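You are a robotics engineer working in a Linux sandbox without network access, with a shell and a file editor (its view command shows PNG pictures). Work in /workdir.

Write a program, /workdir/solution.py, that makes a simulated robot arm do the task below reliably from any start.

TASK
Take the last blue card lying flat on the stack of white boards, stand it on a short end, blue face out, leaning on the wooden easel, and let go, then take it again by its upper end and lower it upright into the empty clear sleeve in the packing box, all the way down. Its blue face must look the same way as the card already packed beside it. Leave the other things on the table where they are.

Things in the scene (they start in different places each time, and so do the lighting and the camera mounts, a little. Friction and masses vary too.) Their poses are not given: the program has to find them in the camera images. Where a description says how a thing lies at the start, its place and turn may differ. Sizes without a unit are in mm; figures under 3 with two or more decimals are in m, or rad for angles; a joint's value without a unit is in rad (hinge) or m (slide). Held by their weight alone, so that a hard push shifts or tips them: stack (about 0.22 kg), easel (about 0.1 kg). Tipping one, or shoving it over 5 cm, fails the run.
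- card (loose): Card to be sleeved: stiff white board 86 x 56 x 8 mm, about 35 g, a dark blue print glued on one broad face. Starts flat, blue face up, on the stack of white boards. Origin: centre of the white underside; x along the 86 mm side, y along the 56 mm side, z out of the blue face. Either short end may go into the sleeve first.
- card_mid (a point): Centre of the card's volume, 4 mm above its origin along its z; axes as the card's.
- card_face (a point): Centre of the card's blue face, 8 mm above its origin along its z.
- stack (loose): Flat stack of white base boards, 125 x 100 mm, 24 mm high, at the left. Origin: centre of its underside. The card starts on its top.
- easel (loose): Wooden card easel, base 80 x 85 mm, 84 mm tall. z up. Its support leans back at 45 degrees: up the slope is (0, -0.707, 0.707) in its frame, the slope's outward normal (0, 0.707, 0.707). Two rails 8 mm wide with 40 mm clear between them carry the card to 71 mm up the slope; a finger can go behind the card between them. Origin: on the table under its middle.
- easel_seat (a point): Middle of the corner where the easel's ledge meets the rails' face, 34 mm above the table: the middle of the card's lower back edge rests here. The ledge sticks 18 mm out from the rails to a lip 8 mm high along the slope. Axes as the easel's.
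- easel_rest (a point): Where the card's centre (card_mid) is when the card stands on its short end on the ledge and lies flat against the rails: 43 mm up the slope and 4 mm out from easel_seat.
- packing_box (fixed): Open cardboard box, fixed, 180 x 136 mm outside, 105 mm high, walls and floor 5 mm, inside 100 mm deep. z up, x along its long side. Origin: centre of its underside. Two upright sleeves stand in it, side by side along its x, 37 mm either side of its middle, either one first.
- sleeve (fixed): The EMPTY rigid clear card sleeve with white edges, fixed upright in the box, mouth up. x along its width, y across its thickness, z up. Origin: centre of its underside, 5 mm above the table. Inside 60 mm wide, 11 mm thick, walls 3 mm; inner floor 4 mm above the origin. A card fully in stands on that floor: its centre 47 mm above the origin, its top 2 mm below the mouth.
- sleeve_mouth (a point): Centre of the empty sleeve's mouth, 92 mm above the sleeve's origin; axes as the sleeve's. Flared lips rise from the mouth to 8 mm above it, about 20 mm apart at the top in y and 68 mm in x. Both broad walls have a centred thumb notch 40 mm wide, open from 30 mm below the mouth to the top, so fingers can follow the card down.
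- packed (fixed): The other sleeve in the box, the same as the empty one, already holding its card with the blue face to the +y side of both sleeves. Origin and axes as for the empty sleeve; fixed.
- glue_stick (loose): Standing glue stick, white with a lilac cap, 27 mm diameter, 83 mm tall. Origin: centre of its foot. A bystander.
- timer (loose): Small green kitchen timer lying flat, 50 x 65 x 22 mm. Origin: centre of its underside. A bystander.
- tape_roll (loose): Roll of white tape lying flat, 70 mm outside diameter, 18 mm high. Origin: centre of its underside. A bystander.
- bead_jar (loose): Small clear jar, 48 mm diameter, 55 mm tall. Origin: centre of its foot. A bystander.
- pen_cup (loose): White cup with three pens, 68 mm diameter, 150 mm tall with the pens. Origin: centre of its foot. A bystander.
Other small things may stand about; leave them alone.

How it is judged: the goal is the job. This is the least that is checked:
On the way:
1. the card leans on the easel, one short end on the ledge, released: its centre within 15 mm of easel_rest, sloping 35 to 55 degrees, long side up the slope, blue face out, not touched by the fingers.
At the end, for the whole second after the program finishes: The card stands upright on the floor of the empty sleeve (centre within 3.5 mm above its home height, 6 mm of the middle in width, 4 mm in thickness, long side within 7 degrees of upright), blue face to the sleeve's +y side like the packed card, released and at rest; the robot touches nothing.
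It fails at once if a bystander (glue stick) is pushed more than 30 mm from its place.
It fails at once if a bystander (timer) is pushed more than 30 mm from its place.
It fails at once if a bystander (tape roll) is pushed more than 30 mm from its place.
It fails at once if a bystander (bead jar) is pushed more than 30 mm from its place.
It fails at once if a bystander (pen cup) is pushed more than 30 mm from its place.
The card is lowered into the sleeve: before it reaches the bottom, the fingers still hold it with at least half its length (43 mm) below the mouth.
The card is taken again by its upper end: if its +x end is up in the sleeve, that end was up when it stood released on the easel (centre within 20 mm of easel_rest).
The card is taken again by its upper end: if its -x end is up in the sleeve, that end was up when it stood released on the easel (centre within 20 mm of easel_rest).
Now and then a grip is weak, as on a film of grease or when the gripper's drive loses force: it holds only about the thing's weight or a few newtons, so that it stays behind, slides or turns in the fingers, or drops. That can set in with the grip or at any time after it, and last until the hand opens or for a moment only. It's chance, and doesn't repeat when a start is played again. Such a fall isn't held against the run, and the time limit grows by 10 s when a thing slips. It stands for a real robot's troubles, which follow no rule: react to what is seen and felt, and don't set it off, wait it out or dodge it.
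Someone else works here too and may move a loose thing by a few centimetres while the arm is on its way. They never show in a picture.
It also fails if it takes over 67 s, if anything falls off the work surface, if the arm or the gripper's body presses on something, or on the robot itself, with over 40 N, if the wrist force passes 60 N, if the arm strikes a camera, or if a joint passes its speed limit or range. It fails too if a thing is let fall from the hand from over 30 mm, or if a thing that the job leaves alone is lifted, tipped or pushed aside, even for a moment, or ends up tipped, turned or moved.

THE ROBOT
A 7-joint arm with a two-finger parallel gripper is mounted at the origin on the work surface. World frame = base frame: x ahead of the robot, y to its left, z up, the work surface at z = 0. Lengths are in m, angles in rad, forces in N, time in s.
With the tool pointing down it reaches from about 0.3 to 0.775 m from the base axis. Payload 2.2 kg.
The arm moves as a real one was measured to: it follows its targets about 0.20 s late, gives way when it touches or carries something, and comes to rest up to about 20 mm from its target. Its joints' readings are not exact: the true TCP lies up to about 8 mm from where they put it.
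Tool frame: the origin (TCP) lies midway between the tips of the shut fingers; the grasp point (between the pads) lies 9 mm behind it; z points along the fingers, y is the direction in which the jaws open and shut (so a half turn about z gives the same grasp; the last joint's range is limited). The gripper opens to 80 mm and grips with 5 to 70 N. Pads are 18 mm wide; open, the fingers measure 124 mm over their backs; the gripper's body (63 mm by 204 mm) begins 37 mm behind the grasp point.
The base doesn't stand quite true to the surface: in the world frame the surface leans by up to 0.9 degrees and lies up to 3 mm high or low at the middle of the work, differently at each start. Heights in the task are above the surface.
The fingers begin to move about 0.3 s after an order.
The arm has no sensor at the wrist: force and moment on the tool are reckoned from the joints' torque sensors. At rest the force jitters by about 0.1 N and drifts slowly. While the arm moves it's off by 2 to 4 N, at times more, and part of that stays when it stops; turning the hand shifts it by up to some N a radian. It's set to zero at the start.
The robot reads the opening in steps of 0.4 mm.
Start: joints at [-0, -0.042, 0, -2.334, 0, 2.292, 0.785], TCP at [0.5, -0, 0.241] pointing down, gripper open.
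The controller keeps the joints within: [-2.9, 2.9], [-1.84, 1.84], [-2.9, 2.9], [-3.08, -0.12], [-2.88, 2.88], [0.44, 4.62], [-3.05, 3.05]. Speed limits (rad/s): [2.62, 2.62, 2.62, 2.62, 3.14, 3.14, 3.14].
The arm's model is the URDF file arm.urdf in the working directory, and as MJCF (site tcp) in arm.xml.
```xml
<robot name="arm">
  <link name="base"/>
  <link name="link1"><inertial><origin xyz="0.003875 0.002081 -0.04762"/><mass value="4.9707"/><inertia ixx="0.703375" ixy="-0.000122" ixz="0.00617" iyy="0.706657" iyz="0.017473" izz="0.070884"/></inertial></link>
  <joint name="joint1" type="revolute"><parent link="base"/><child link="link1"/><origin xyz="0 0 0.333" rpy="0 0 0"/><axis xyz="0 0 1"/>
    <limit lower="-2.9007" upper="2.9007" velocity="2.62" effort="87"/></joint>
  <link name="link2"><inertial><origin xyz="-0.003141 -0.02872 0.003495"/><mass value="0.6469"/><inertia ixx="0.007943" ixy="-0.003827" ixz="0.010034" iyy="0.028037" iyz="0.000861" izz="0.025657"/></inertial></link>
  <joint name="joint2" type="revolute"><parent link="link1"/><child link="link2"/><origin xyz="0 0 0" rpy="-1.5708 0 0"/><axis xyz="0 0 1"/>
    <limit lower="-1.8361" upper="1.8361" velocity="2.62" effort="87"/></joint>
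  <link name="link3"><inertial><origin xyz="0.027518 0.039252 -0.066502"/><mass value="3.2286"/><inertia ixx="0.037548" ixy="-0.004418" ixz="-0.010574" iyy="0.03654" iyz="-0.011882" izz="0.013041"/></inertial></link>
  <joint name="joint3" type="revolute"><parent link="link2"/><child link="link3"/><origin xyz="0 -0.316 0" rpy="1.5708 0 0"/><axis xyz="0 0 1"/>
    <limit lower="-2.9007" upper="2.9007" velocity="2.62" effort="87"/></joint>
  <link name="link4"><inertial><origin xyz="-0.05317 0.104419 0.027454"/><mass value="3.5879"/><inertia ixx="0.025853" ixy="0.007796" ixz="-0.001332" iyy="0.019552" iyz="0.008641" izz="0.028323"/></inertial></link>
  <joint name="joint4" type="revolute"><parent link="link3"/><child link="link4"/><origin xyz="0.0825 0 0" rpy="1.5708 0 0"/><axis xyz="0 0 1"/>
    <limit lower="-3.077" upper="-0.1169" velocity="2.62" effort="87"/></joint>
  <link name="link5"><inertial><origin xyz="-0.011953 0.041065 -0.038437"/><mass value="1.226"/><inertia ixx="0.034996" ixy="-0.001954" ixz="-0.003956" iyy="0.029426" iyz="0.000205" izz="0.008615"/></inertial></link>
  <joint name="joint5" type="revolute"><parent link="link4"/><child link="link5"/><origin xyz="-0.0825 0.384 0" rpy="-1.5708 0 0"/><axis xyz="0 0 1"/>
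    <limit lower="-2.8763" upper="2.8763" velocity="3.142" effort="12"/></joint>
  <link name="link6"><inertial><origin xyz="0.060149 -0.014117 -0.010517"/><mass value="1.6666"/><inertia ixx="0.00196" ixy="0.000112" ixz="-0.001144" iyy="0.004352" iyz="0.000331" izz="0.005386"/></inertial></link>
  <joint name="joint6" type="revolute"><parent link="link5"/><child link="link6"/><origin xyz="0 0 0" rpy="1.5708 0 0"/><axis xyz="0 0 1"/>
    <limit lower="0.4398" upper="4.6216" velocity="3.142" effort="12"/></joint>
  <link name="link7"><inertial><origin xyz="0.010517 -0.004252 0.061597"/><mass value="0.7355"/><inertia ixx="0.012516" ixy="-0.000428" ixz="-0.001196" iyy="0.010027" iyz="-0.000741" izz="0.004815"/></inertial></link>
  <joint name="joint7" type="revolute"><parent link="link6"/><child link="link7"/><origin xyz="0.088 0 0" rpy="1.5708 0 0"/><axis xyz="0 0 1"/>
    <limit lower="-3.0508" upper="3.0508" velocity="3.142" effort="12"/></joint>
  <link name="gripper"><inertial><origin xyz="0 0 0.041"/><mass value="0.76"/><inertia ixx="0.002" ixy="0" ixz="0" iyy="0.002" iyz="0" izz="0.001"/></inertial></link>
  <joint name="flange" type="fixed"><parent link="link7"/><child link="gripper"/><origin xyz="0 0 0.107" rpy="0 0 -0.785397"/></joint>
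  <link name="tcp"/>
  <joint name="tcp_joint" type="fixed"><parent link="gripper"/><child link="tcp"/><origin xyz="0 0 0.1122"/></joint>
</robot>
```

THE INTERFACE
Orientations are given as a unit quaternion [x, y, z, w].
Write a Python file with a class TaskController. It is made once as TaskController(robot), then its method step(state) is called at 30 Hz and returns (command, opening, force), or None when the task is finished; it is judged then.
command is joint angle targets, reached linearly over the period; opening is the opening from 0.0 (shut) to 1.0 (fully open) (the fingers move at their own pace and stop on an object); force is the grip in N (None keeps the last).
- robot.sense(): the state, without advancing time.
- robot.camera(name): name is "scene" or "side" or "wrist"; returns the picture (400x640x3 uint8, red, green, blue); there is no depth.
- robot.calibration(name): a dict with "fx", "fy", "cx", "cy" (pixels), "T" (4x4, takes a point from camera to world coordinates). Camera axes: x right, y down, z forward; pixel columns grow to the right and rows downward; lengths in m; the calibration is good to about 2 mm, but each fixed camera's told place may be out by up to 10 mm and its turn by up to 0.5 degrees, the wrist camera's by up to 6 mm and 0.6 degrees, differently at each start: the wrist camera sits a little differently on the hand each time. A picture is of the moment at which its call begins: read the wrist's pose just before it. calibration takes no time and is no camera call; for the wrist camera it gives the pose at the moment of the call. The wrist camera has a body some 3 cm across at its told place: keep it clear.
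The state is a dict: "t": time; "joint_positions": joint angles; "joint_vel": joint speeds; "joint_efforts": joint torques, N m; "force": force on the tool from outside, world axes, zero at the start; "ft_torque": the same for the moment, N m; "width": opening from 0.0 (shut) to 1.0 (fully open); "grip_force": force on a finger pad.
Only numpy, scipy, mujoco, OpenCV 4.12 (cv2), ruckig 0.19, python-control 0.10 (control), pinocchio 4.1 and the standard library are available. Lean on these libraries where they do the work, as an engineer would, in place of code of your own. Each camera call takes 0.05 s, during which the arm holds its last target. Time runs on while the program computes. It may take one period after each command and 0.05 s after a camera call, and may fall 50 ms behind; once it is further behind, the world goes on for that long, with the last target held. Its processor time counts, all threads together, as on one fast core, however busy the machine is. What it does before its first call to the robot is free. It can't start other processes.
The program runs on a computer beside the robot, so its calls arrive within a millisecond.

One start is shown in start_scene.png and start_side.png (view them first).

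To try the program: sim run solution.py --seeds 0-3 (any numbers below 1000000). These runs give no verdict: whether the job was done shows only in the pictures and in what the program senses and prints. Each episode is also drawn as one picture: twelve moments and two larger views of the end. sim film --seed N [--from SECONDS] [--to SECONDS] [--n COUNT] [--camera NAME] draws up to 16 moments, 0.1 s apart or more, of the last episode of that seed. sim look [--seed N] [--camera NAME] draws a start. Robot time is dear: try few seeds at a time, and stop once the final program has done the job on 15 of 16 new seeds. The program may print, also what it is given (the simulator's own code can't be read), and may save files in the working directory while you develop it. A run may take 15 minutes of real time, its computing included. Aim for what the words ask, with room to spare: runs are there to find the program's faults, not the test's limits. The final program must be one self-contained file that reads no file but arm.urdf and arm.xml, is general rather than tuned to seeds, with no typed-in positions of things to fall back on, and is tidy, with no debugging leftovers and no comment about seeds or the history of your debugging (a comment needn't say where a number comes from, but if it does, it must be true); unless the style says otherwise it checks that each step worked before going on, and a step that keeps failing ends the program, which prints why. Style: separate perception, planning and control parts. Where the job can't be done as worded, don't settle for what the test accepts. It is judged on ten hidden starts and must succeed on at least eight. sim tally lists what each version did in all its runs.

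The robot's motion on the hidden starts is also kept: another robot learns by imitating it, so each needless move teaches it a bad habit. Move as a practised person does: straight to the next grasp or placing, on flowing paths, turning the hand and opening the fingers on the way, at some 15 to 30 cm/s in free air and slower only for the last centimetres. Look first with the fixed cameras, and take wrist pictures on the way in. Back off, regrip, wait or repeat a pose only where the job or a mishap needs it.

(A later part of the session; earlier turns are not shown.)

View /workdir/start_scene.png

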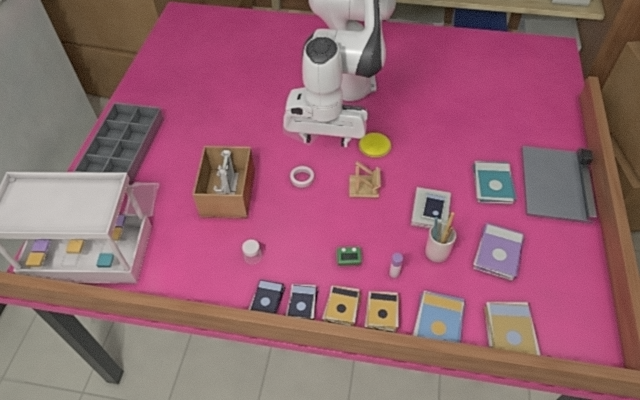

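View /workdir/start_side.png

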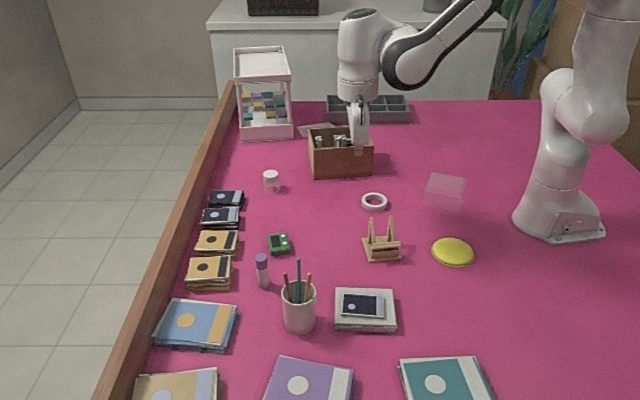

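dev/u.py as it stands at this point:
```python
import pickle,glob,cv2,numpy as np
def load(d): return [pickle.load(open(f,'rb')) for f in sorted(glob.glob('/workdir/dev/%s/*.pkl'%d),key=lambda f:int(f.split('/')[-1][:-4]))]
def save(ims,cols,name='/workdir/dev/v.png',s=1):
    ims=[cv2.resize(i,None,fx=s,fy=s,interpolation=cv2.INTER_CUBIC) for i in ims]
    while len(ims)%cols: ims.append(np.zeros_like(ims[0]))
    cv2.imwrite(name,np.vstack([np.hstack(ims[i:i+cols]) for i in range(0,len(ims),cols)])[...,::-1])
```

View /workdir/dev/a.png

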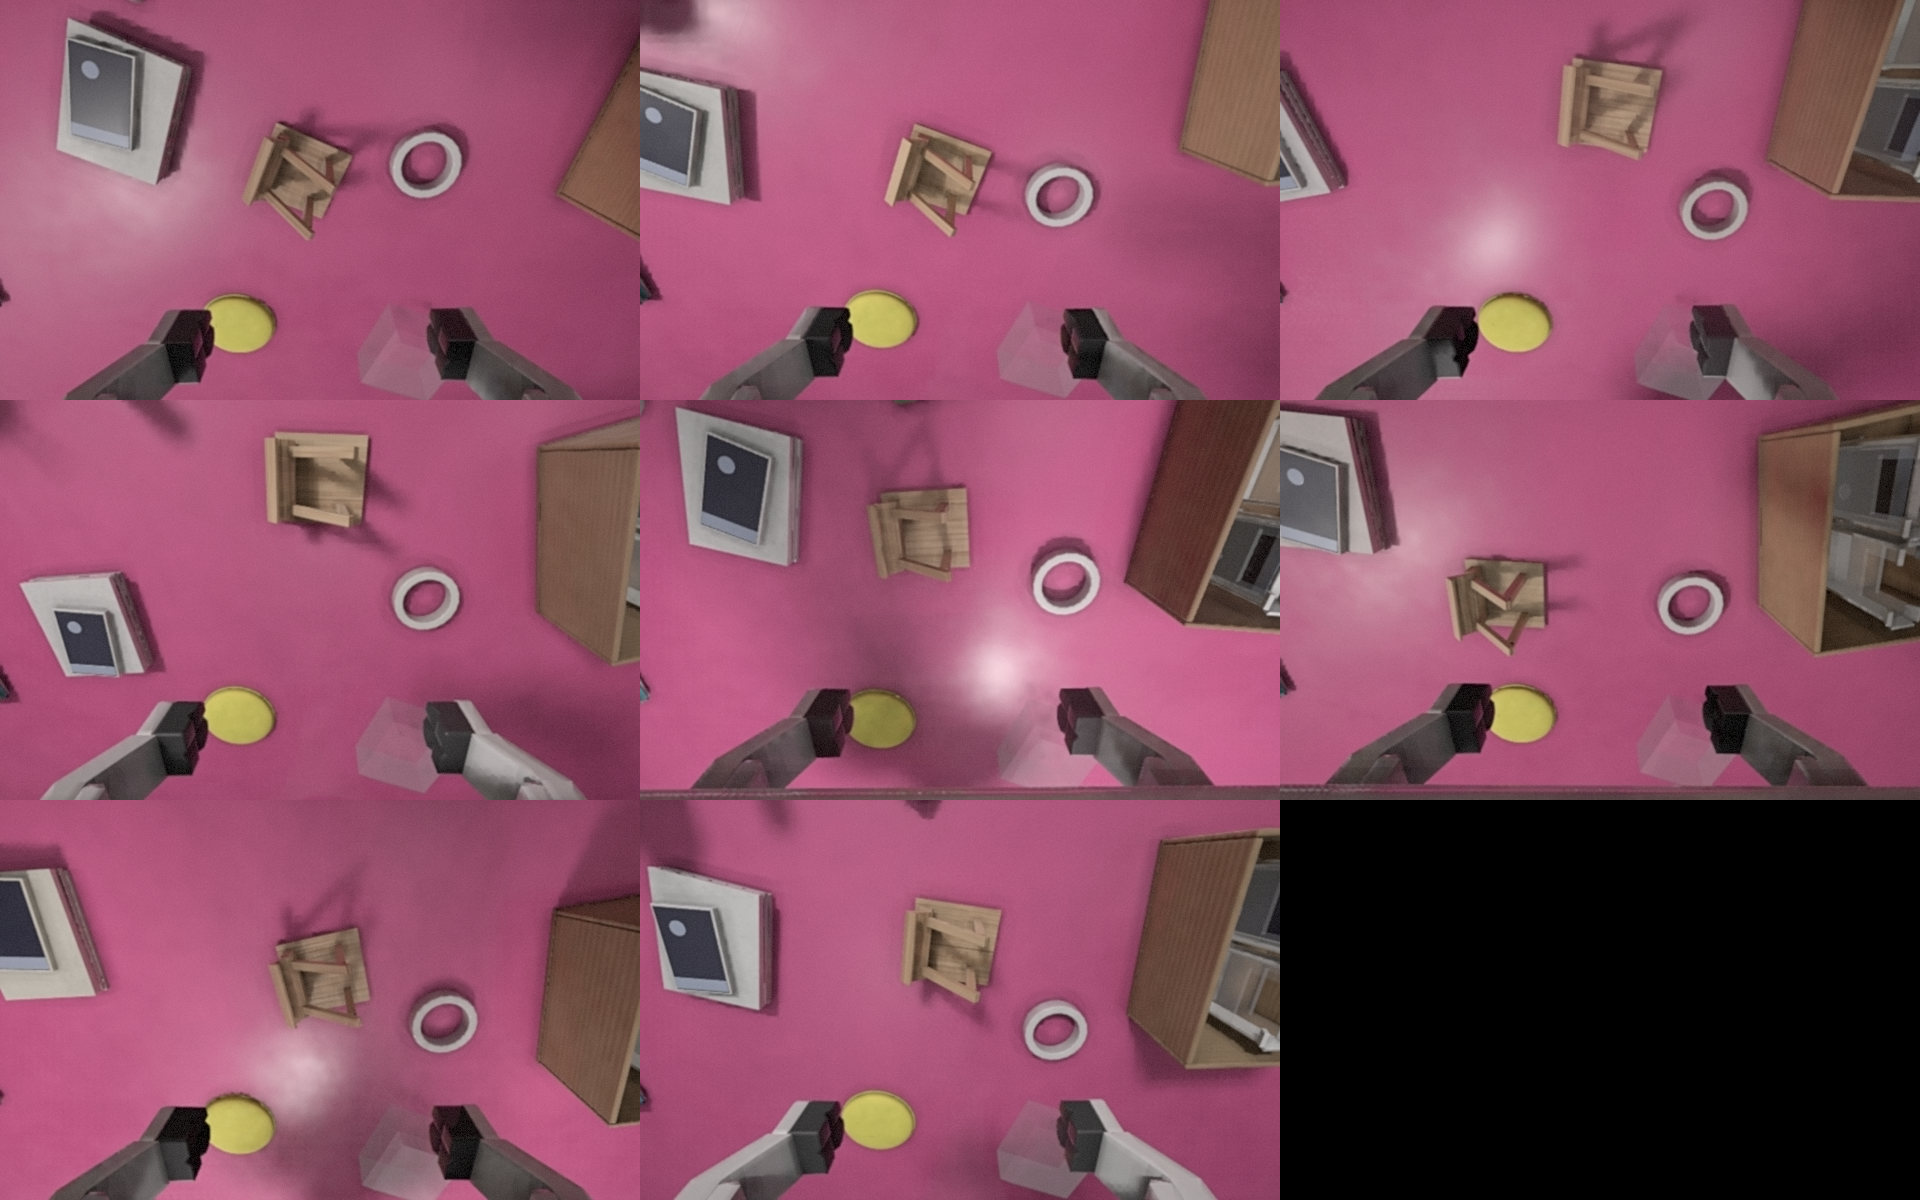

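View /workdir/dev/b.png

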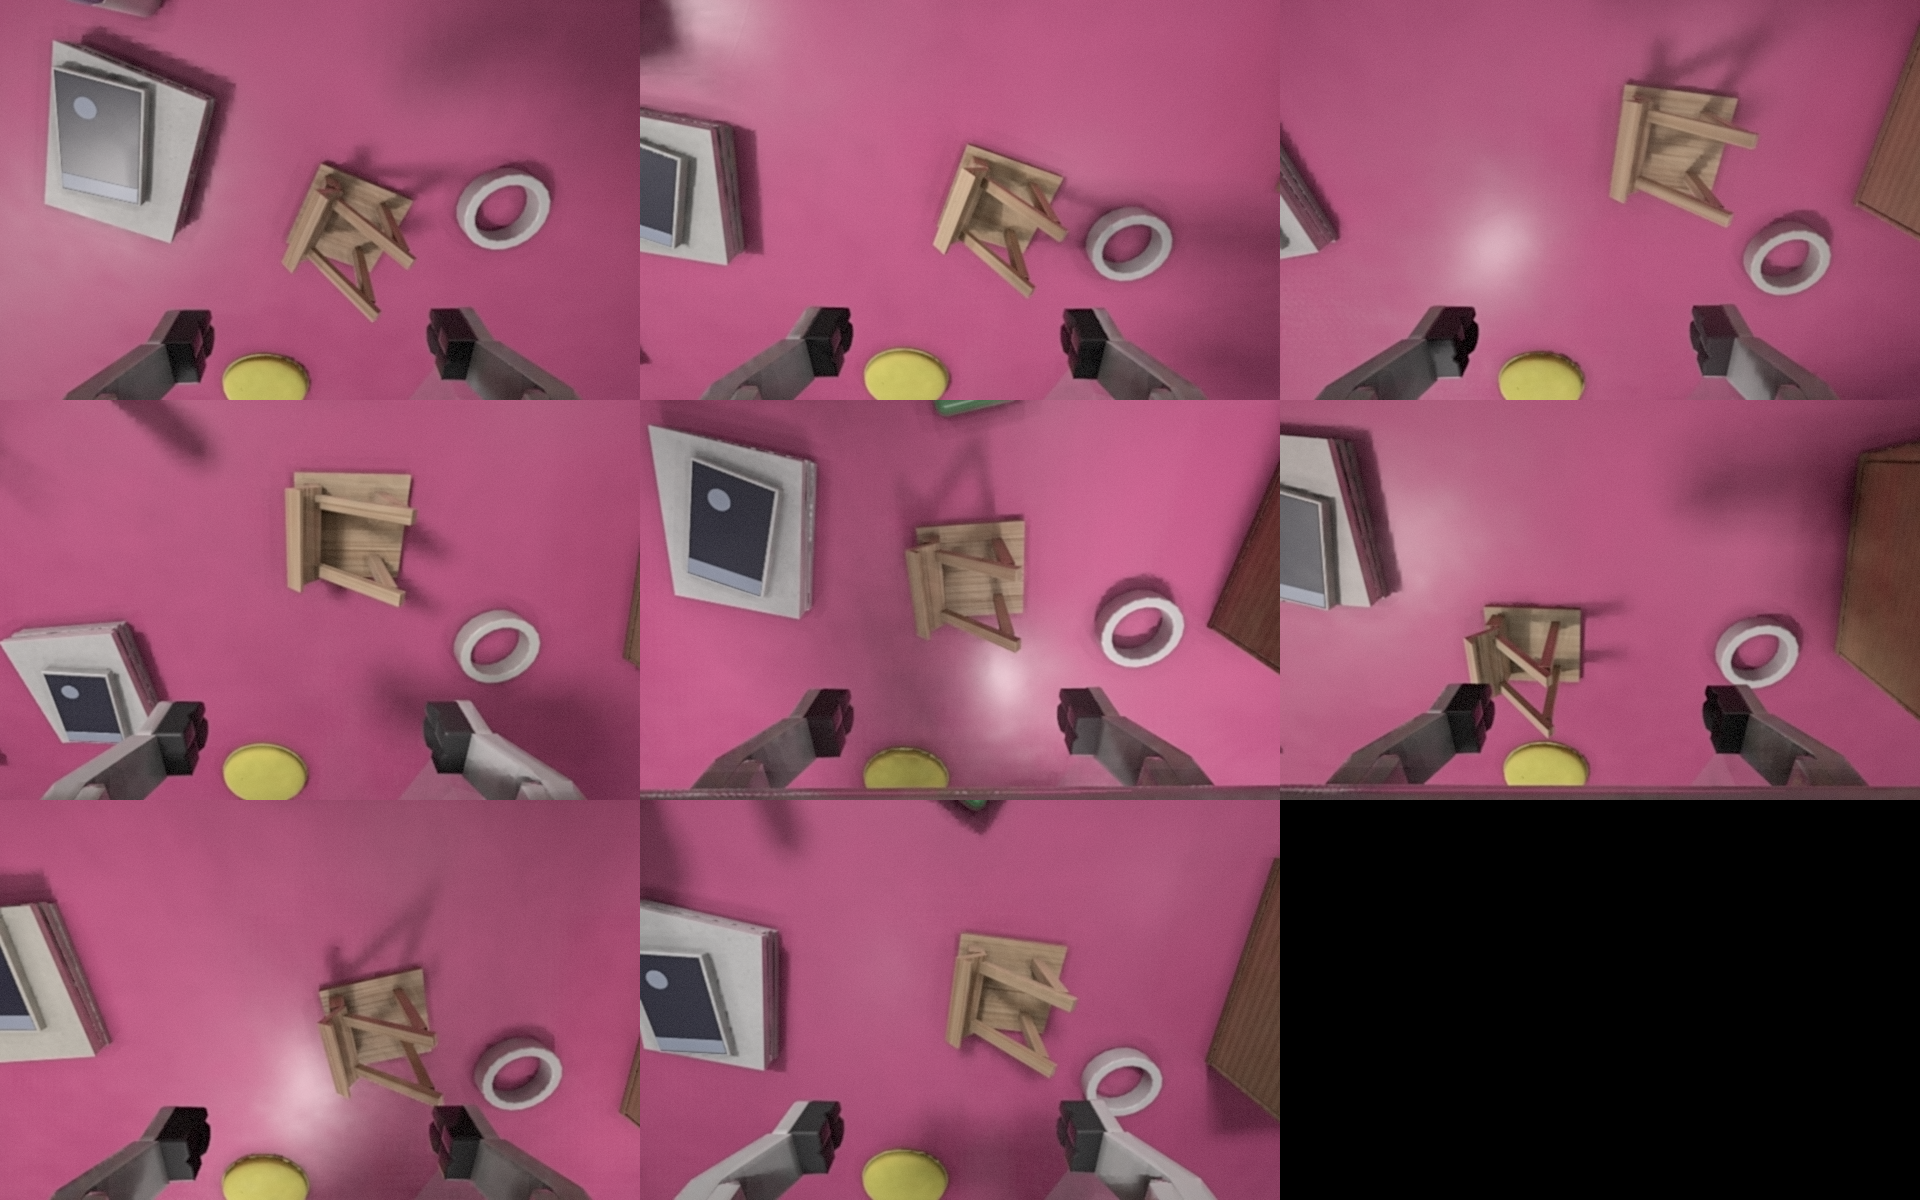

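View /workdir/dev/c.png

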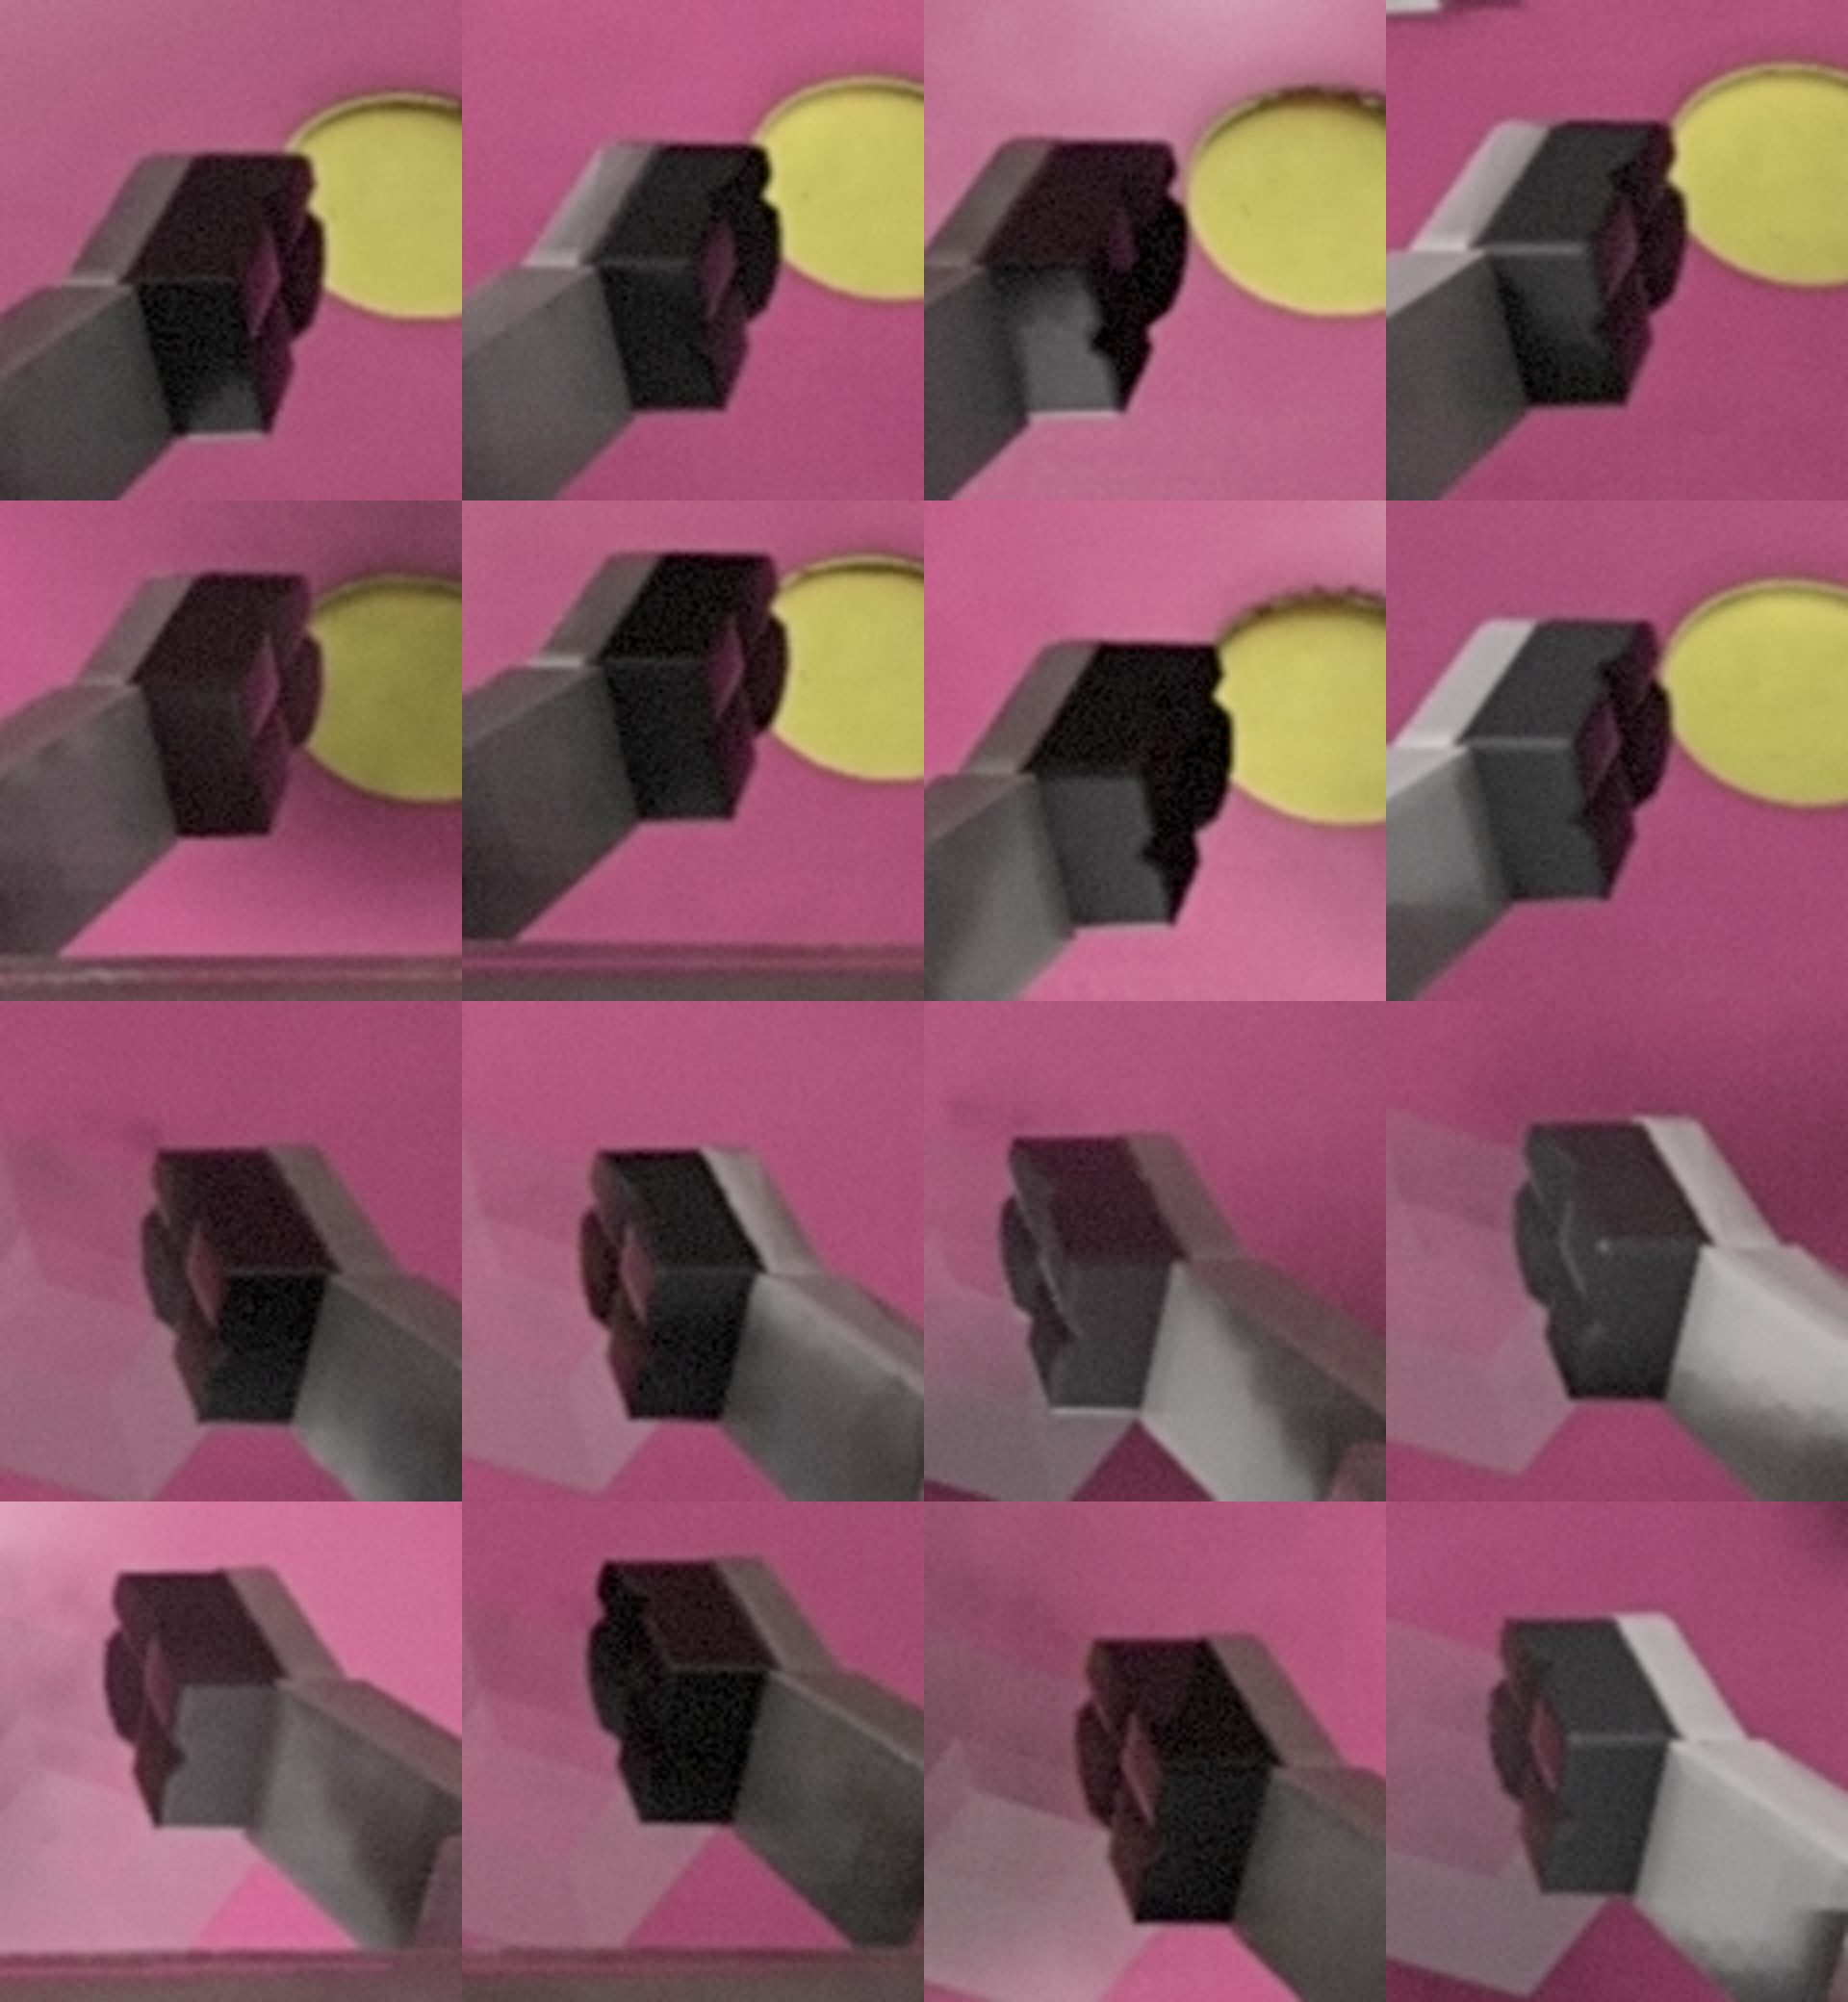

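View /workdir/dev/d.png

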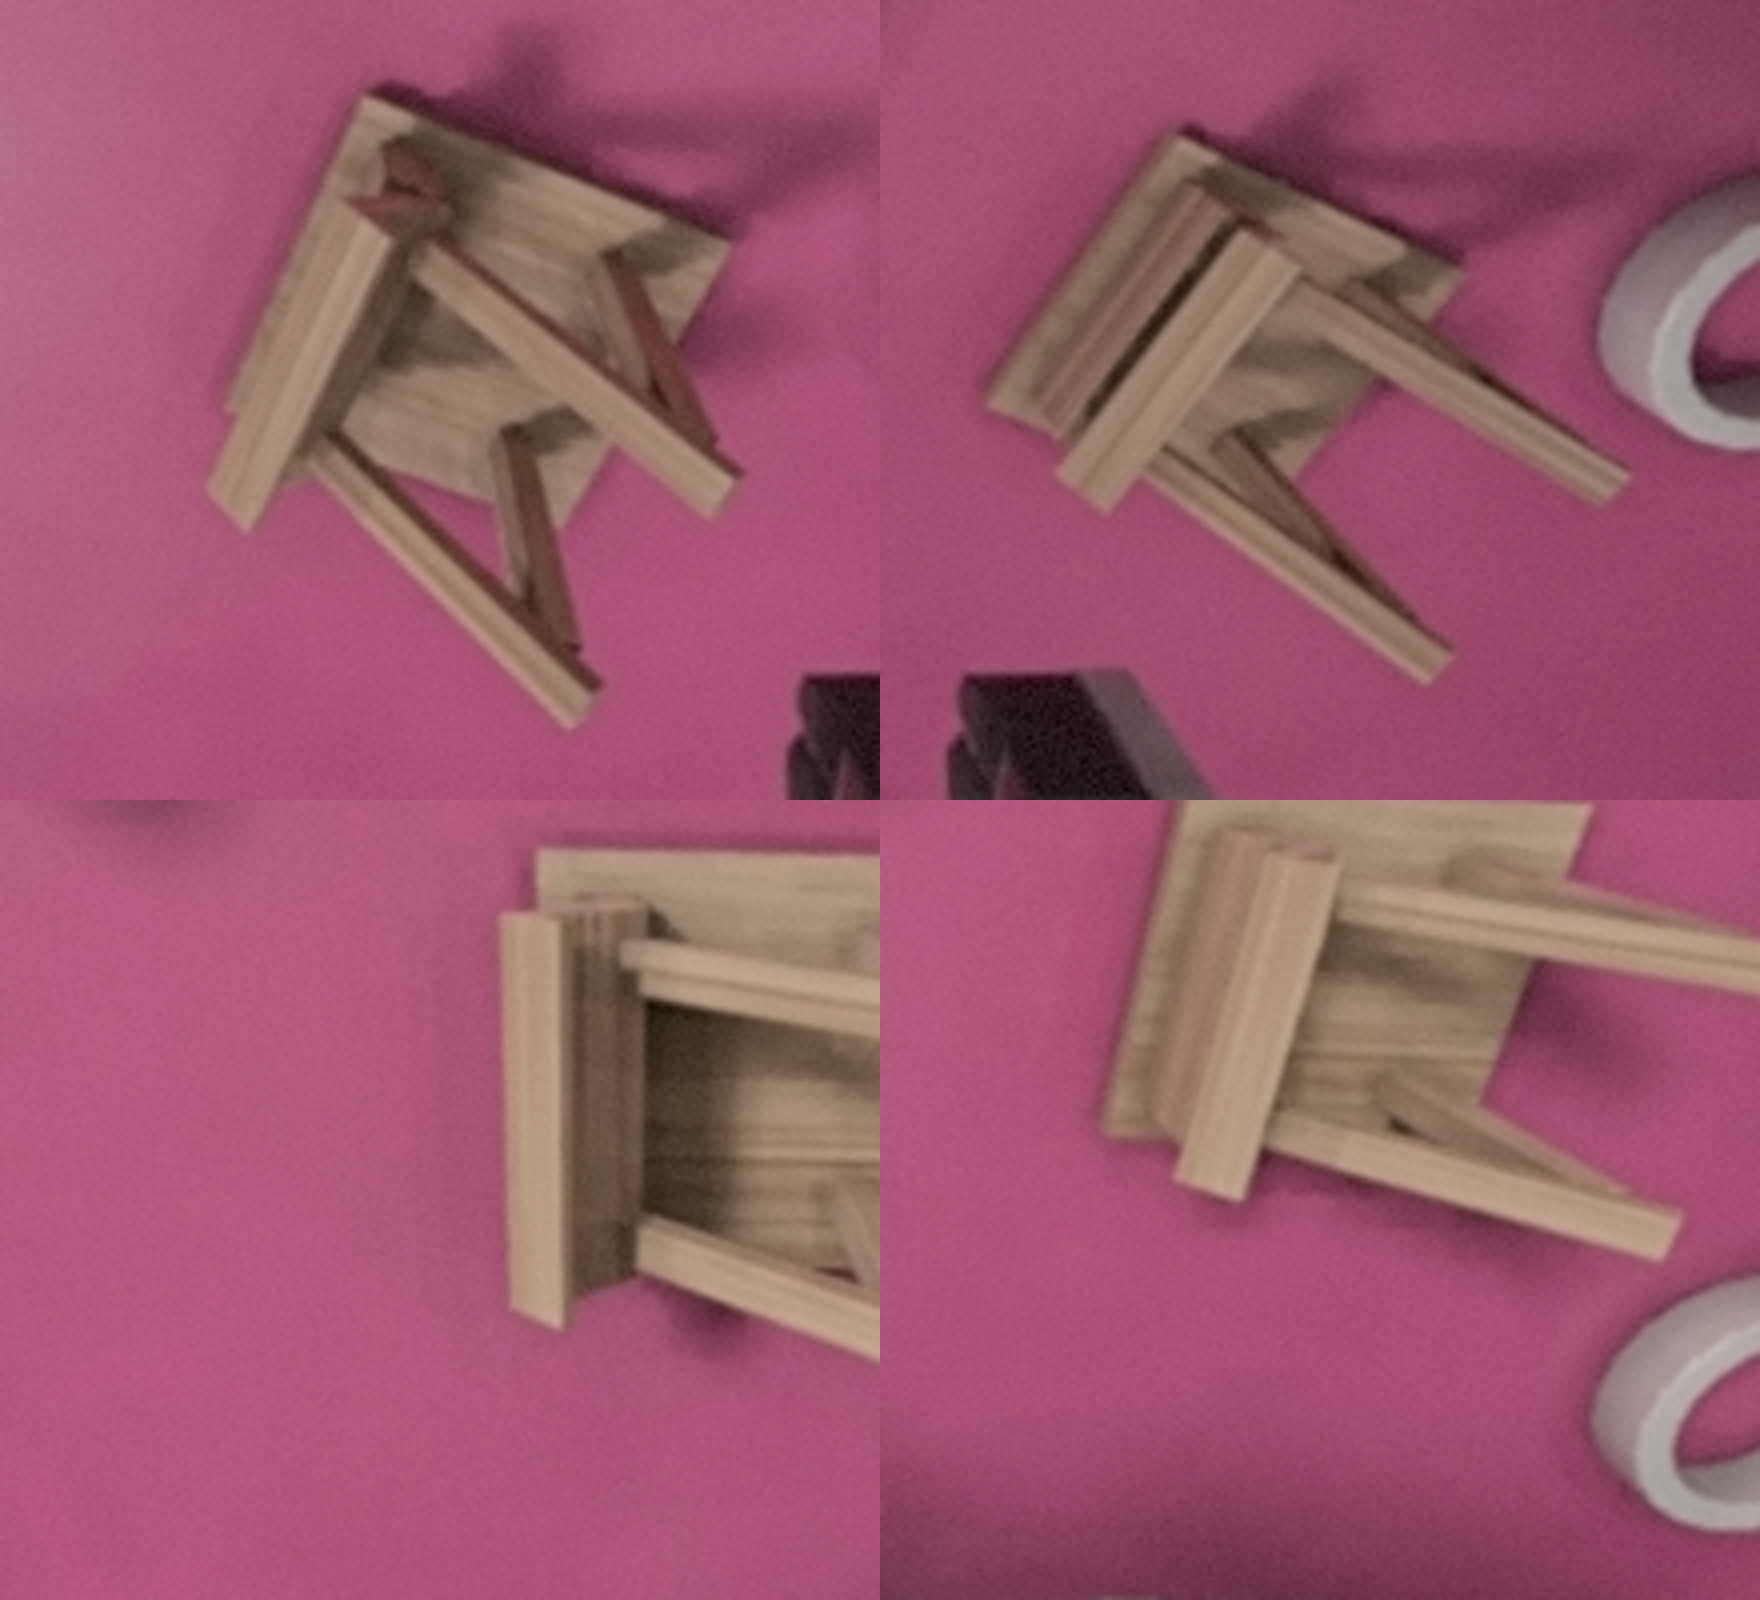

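```bash
cd /workdir/dev; cat > id.py <<'E'
from u import *
import mujoco
D=load('d1'); log=[l for l in D[0][1] if l[1] is not None]
t=np.array([l[0]['t'] for l in log]); q=np.array([l[0]['joint_positions'] for l in log]); v=np.array([l[0]['joint_vel'] for l in log]); tau=np.array([l[0]['joint_efforts'] for l in log]); c=np.array([l[1][0] for l in log])
m=mujoco.MjModel.from_xml_path('../arm.xml'); d=mujoco.MjData(m)
g=[]
for a,b in zip(q,v):
    d.qpos[:]=a; d.qvel[:]=b; mujoco.mj_forward(m,d); g.append(d.qfrc_bias.copy())
g=np.array(g)
print(np.round(np.diff(t),3)[:80])
print([round(l[0]['width'],2) for l in log[125:180]])
try:
  import matplotlib; print('mpl')
except Exception as e: print(e)
def plot(rows,name):
    H=250;W=620;out=[]
    for r in rows:
        im=np.full((H,W,3),255,np.uint8); lo=min(y.min() for y in r); hi=max(y.max() for y in r)
        for y,col in zip(r,[(255,0,0),(0,0,255),(0,150,0)]):
            cv2.polylines(im,[np.c_[t/t[-1]*W,H-5-(y-lo)/(hi-lo)*(H-10)].astype(np.int32)],False,col)
        y0=int(H-5-(0-lo)/(hi-lo)*(H-10)); cv2.line(im,(0,y0),(W,y0),(150,150,150))
        cv2.putText(im,'%.3f %.3f'%(lo,hi),(5,15),0,.5,(0,0,0)); out.append(im)
    save(out,3,name)
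plot(sum([[[c[:,j],q[:,j]],[c[:,j]-q[:,j],v[:,j]*.2],[tau[:,j]-g[:,j]]] for j in range(7)],[]),'a.png')
E
python id.py
```

View /workdir/dev/a.png

```text
[0.183 0.033 0.033 0.033 0.033 0.033 0.033 0.033 0.033 0.033 0.033 0.033
 0.033 0.033 0.033 0.033 0.033 0.033 0.033 0.033 0.033 0.033 0.033 0.033
 0.083 0.033 0.033 0.033 0.033 0.033 0.033 0.033 0.033 0.033 0.033 0.033
 0.033 0.033 0.033 0.033 0.033 0.033 0.033 0.033 0.033 0.033 0.033 0.033
 0.033 0.033 0.033 0.033 0.033 0.033 0.033 0.033 0.033 0.033 0.033 0.033
 0.033 0.033 0.033 0.033 0.033 0.183 0.033 0.033 0.033 0.033 0.033 0.033
 0.033 0.033 0.033 0.033 0.033 0.033 0.033 0.033]
[1.0, 1.0, 1.0, 1.0, 1.0, 1.0, 1.0, 1.0, 1.0, 1.0, 1.0, 1.0, 1.0, 1.0, 1.0, 0.99, 0.96, 0.93, 0.89, 0.84, 0.8, 0.76, 0.72, 0.68, 0.64, 0.6, 0.56, 0.52, 0.47, 0.44, 0.42, 0.41, 0.4, 0.4, 0.4, 0.4, 0.4, 0.4, 0.4, 0.4, 0.4, 0.4, 0.4, 0.4, 0.4, 0.4, 0.4, 0.4, 0.4, 0.4, 0.4, 0.4, 0.4, 0.4, 0.4]
mpl
```

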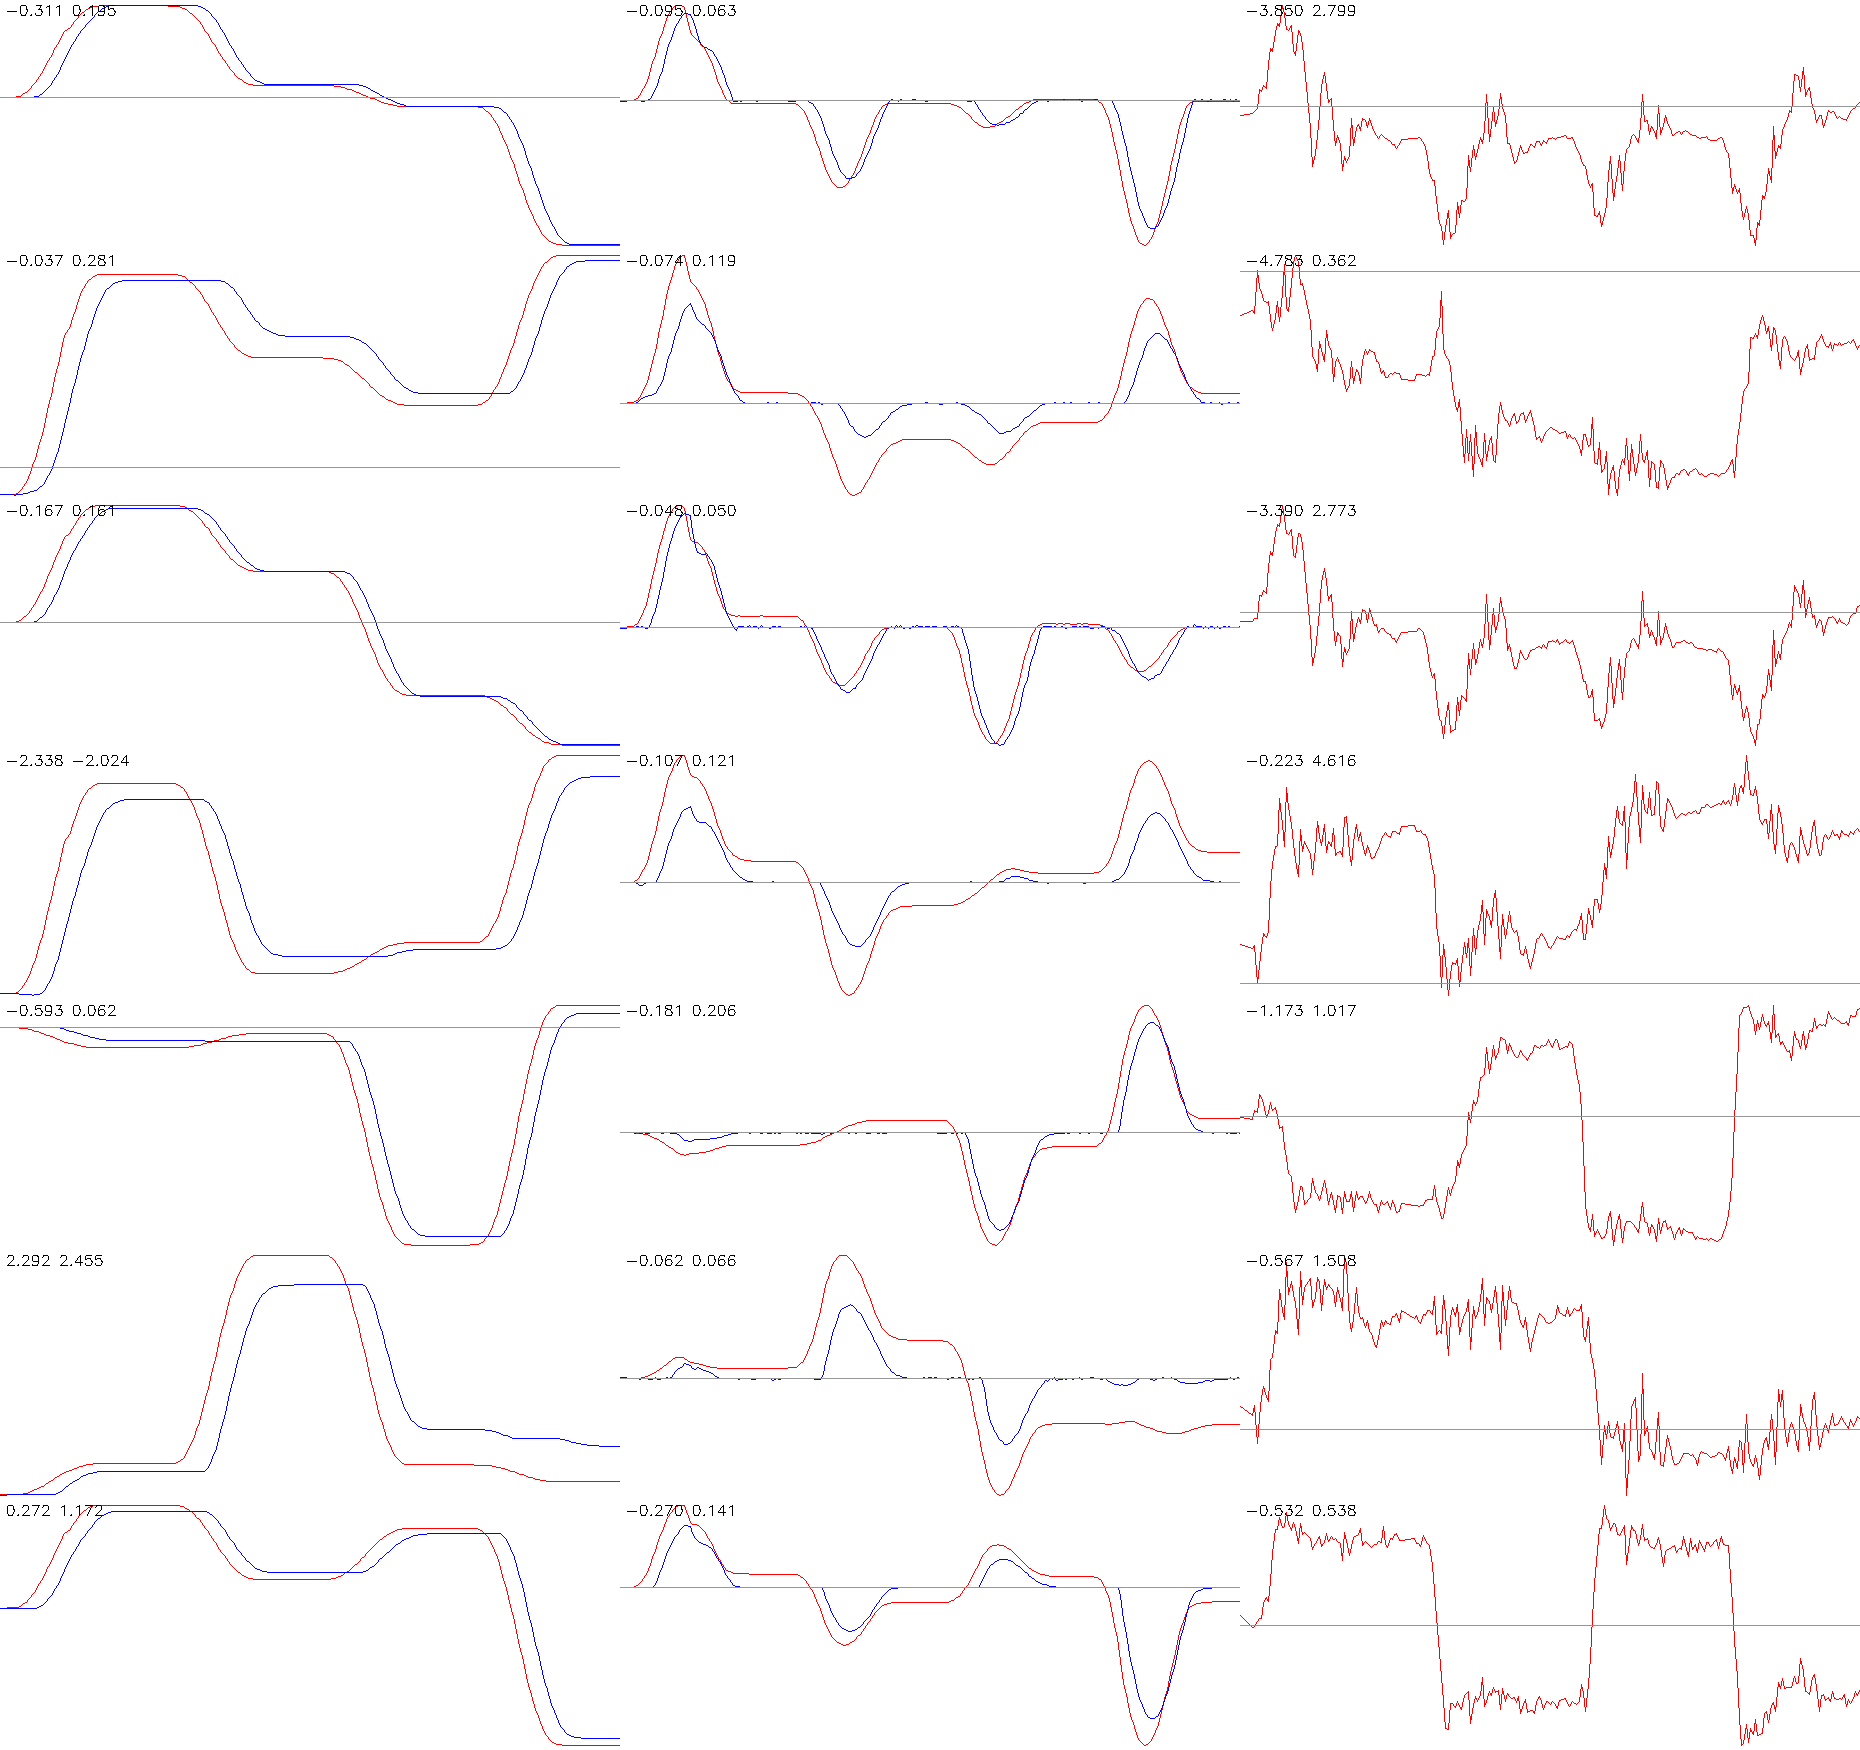

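```bash
cd /workdir/dev; cat > id2.py <<'E'
from u import *
import mujoco
np.set_printoptions(precision=3,suppress=True,linewidth=150)
D=load('d1'); log=[l for l in D[0][1] if l[1] is not None]
t=np.array([l[0]['t'] for l in log]); q=np.array([l[0]['joint_positions'] for l in log]); v=np.array([l[0]['joint_vel'] for l in log]); c=np.array([l[1][0] for l in log])
tau=np.mean([[l[0]['joint_efforts'] for l in d[1] if l[1] is not None] for d in D],0)
v=np.mean([[l[0]['joint_vel'] for l in d[1] if l[1] is not None] for d in D],0)
m=mujoco.MjModel.from_xml_path('../arm.xml'); d=mujoco.MjData(m)
g=[];Js=[];Ms=[]
acc=np.gradient(v,t,axis=0)
for a,b,ac in zip(q,v,acc):
    d.qpos[:]=a; d.qvel[:]=b; mujoco.mj_forward(m,d); g.append(d.qfrc_bias.copy())
    J=np.zeros((6,7)); mujoco.mj_jac(m,d,J[:3],J[3:],d.xpos[-1],m.nbody-1); Js.append(J)
    r=np.zeros(7); mujoco.mj_mulM(m,d,r,ac); Ms.append(r)
g=np.array(g); Ms=np.array(Ms)
# command timeline
tt=[];cc=[]
for i in range(1,len(t)-1):
    tt+= [t[i+1]-1/30-1e-6,t[i+1]]; cc+=[c[i-1],c[i]]
tt=np.array(tt);cc=np.array(cc)
for mode in ('diag','hyb'):
 for dl in (0,.02,.04,.06,.08,.1,.13):
    cd=np.array([np.interp(t-dl,tt,cc[:,j]) for j in range(7)]).T
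    A=[];B=[]
    for e,b,J,y in list(zip(cd-q,v,Js,tau-g))[3:]:
        X=[np.diag(e),np.diag(-b),np.eye(7)]
        if mode=='hyb': X+=[np.c_[J[:3].T@J[:3]@e,J[3:].T@J[3:]@e,-J[:3].T@J[:3]@b,-J[3:].T@J[3:]@b]]
        A.append(np.hstack(X));B.append(y)
    A=np.vstack(A);B=np.hstack(B);x=np.linalg.lstsq(A,B,rcond=None)[0]
    r=(A@x-B).reshape(-1,7)
    print(mode,dl,r.std(0)); print('   ',x[:7],x[7:14],'\n   ',x[14:21],x[21:])
fr=tau-g-Ms
for j in range(7):
    k=abs(v[:,j])>.02
    A=np.c_[np.sign(v[k,j]),v[k,j],np.ones(k.sum())]; x=np.linalg.lstsq(A,fr[k,j],rcond=None)[0]; print(j,x,(A@x-fr[k,j]).std())
E
python id2.py
```

```text
diag 0 [0.505 0.485 0.65  0.47  0.329 0.289 0.155]
    [112.712  36.231 154.804  41.761  28.043  28.826  10.139] [16.039  5.595 18.426  9.742  4.383  5.438  1.584] 
    [-0.34  -1.82  -0.601  1.489 -0.127  0.392  0.018] []
diag 0.02 [0.51  0.474 0.66  0.439 0.263 0.283 0.128]
    [130.791  39.022 179.061  45.506  32.072  29.476  11.809] [17.067  5.82  19.226 10.133  4.607  5.142  1.737] 
    [-0.324 -1.784 -0.643  1.479 -0.118  0.394  0.015] []
diag 0.04 [0.519 0.466 0.677 0.417 0.195 0.279 0.099]
    [153.864  41.681 206.773  48.696  35.342  29.951  13.434] [18.186  5.911 19.577 10.222  4.545  4.757  1.818] 
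    [-0.304 -1.75  -0.691  1.472 -0.109  0.395  0.012] []
diag 0.06 [0.53  0.463 0.703 0.409 0.147 0.277 0.071]
    [182.406  44.041 234.373  50.912  37.253  30.242  14.724] [19.16   5.825 18.858  9.915  4.14   4.278  1.777] 
    [-0.281 -1.719 -0.742  1.468 -0.103  0.395  0.008] []
diag 0.08 [0.556 0.468 0.746 0.419 0.137 0.278 0.056]
    [215.639  45.848 249.485  51.905  37.823  30.368  15.49 ] [19.603  5.516 15.895  9.204  3.475  3.722  1.607] 
    [-0.259 -1.695 -0.775  1.469 -0.1    0.394  0.005] []
diag 0.1 [0.606 0.479 0.802 0.443 0.163 0.28  0.064]
    [253.073  46.871 239.435  51.573  37.347  30.349  15.709] [19.149  4.928 10.31   8.122  2.667  3.113  1.332] 
    [-0.231 -1.679 -0.759  1.475 -0.099  0.392  0.004] []
diag 0.13 [0.701 0.503 0.864 0.491 0.214 0.285 0.093]
    [302.722  47.099 191.497  49.309  35.814  30.121  15.28 ] [15.272  3.669  1.007  6.115  1.4    2.116  0.818] 
    [-0.2   -1.672 -0.677  1.488 -0.1    0.388  0.003] []
hyb 0 [0.27  0.259 0.332 0.401 0.322 0.158 0.093]
    [ 7.008 19.679  0.768 30.71  25.324 23.538  7.392] [1.841 4.084 0.6   8.216 3.916 3.72  1.25 ] 
    [-0.374 -0.77  -0.208  0.465 -0.081  0.044  0.012] [273.337  12.154  33.898   1.86 ]
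hyb 0.02 [0.25  0.222 0.309 0.329 0.244 0.14  0.065]
    [ 9.853 19.787  9.707 33.519 29.176 23.223  8.052] [2.196 4.273 1.987 8.707 4.112 3.249 1.29 ] 
    [-0.368 -0.572 -0.222  0.291 -0.065 -0.013  0.008] [315.53   14.072  35.527   2.023]
hyb 0.04 [0.226 0.186 0.277 0.253 0.158 0.121 0.042]
    [15.338 19.406 25.917 35.466 32.2   22.703  8.406] [2.845 4.42  4.013 8.888 4.007 2.711 1.252] 
    [-0.361 -0.342 -0.249  0.09  -0.049 -0.08   0.004] [366.505  16.225  36.843   2.166]
hyb 0.06 [0.197 0.157 0.228 0.188 0.085 0.105 0.039]
    [24.851 18.497 51.797 36.046 33.734 22.044  8.272] [3.819 4.533 6.548 8.659 3.526 2.12  1.12 ] 
    [-0.353 -0.084 -0.297 -0.135 -0.036 -0.157  0.   ] [425.549  18.523  37.235   2.287]
hyb 0.08 [0.206 0.156 0.205 0.164 0.08  0.092 0.056]
    [39.339 17.028 80.919 34.975 33.803 21.387  7.661] [4.953 4.596 8.339 8.002 2.764 1.517 0.919] 
    [-0.346  0.187 -0.359 -0.371 -0.025 -0.238 -0.003] [490.089  20.759  36.16    2.346]
hyb 0.1 [0.268 0.188 0.253 0.203 0.137 0.087 0.077]
    [ 61.774  15.168 101.427  32.134  32.819  20.985   6.807] [6.17  4.597 8.088 6.943 1.928 0.983 0.697] 
    [-0.332  0.452 -0.403 -0.595 -0.019 -0.313 -0.005] [555.839  22.528  32.995   2.184]
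hyb 0.13 [0.396 0.265 0.394 0.301 0.211 0.096 0.106]
    [107.088  13.528 100.264  26.872  30.949  21.079   5.793] [7.017 4.543 4.376 5.106 0.823 0.344 0.405] 
    [-0.31   0.693 -0.422 -0.782 -0.018 -0.371 -0.005] [618.973  23.357  21.867   1.453]
0 [ 1.176  0.835 -0.208] 0.1648472078517963
1 [ 1.062  0.199 -2.004] 0.1799789717904782
2 [ 1.184  0.688 -0.056] 0.22772272552482833
3 [ 1.077 -0.191  1.394] 0.1554528382241281
4 [ 0.737  0.187 -0.109] 0.12678370330802594
5 [ 0.728 -0.704  0.222] 0.08328759606398205
6 [ 0.362  0.024 -0.017] 0.03825794363119061
```

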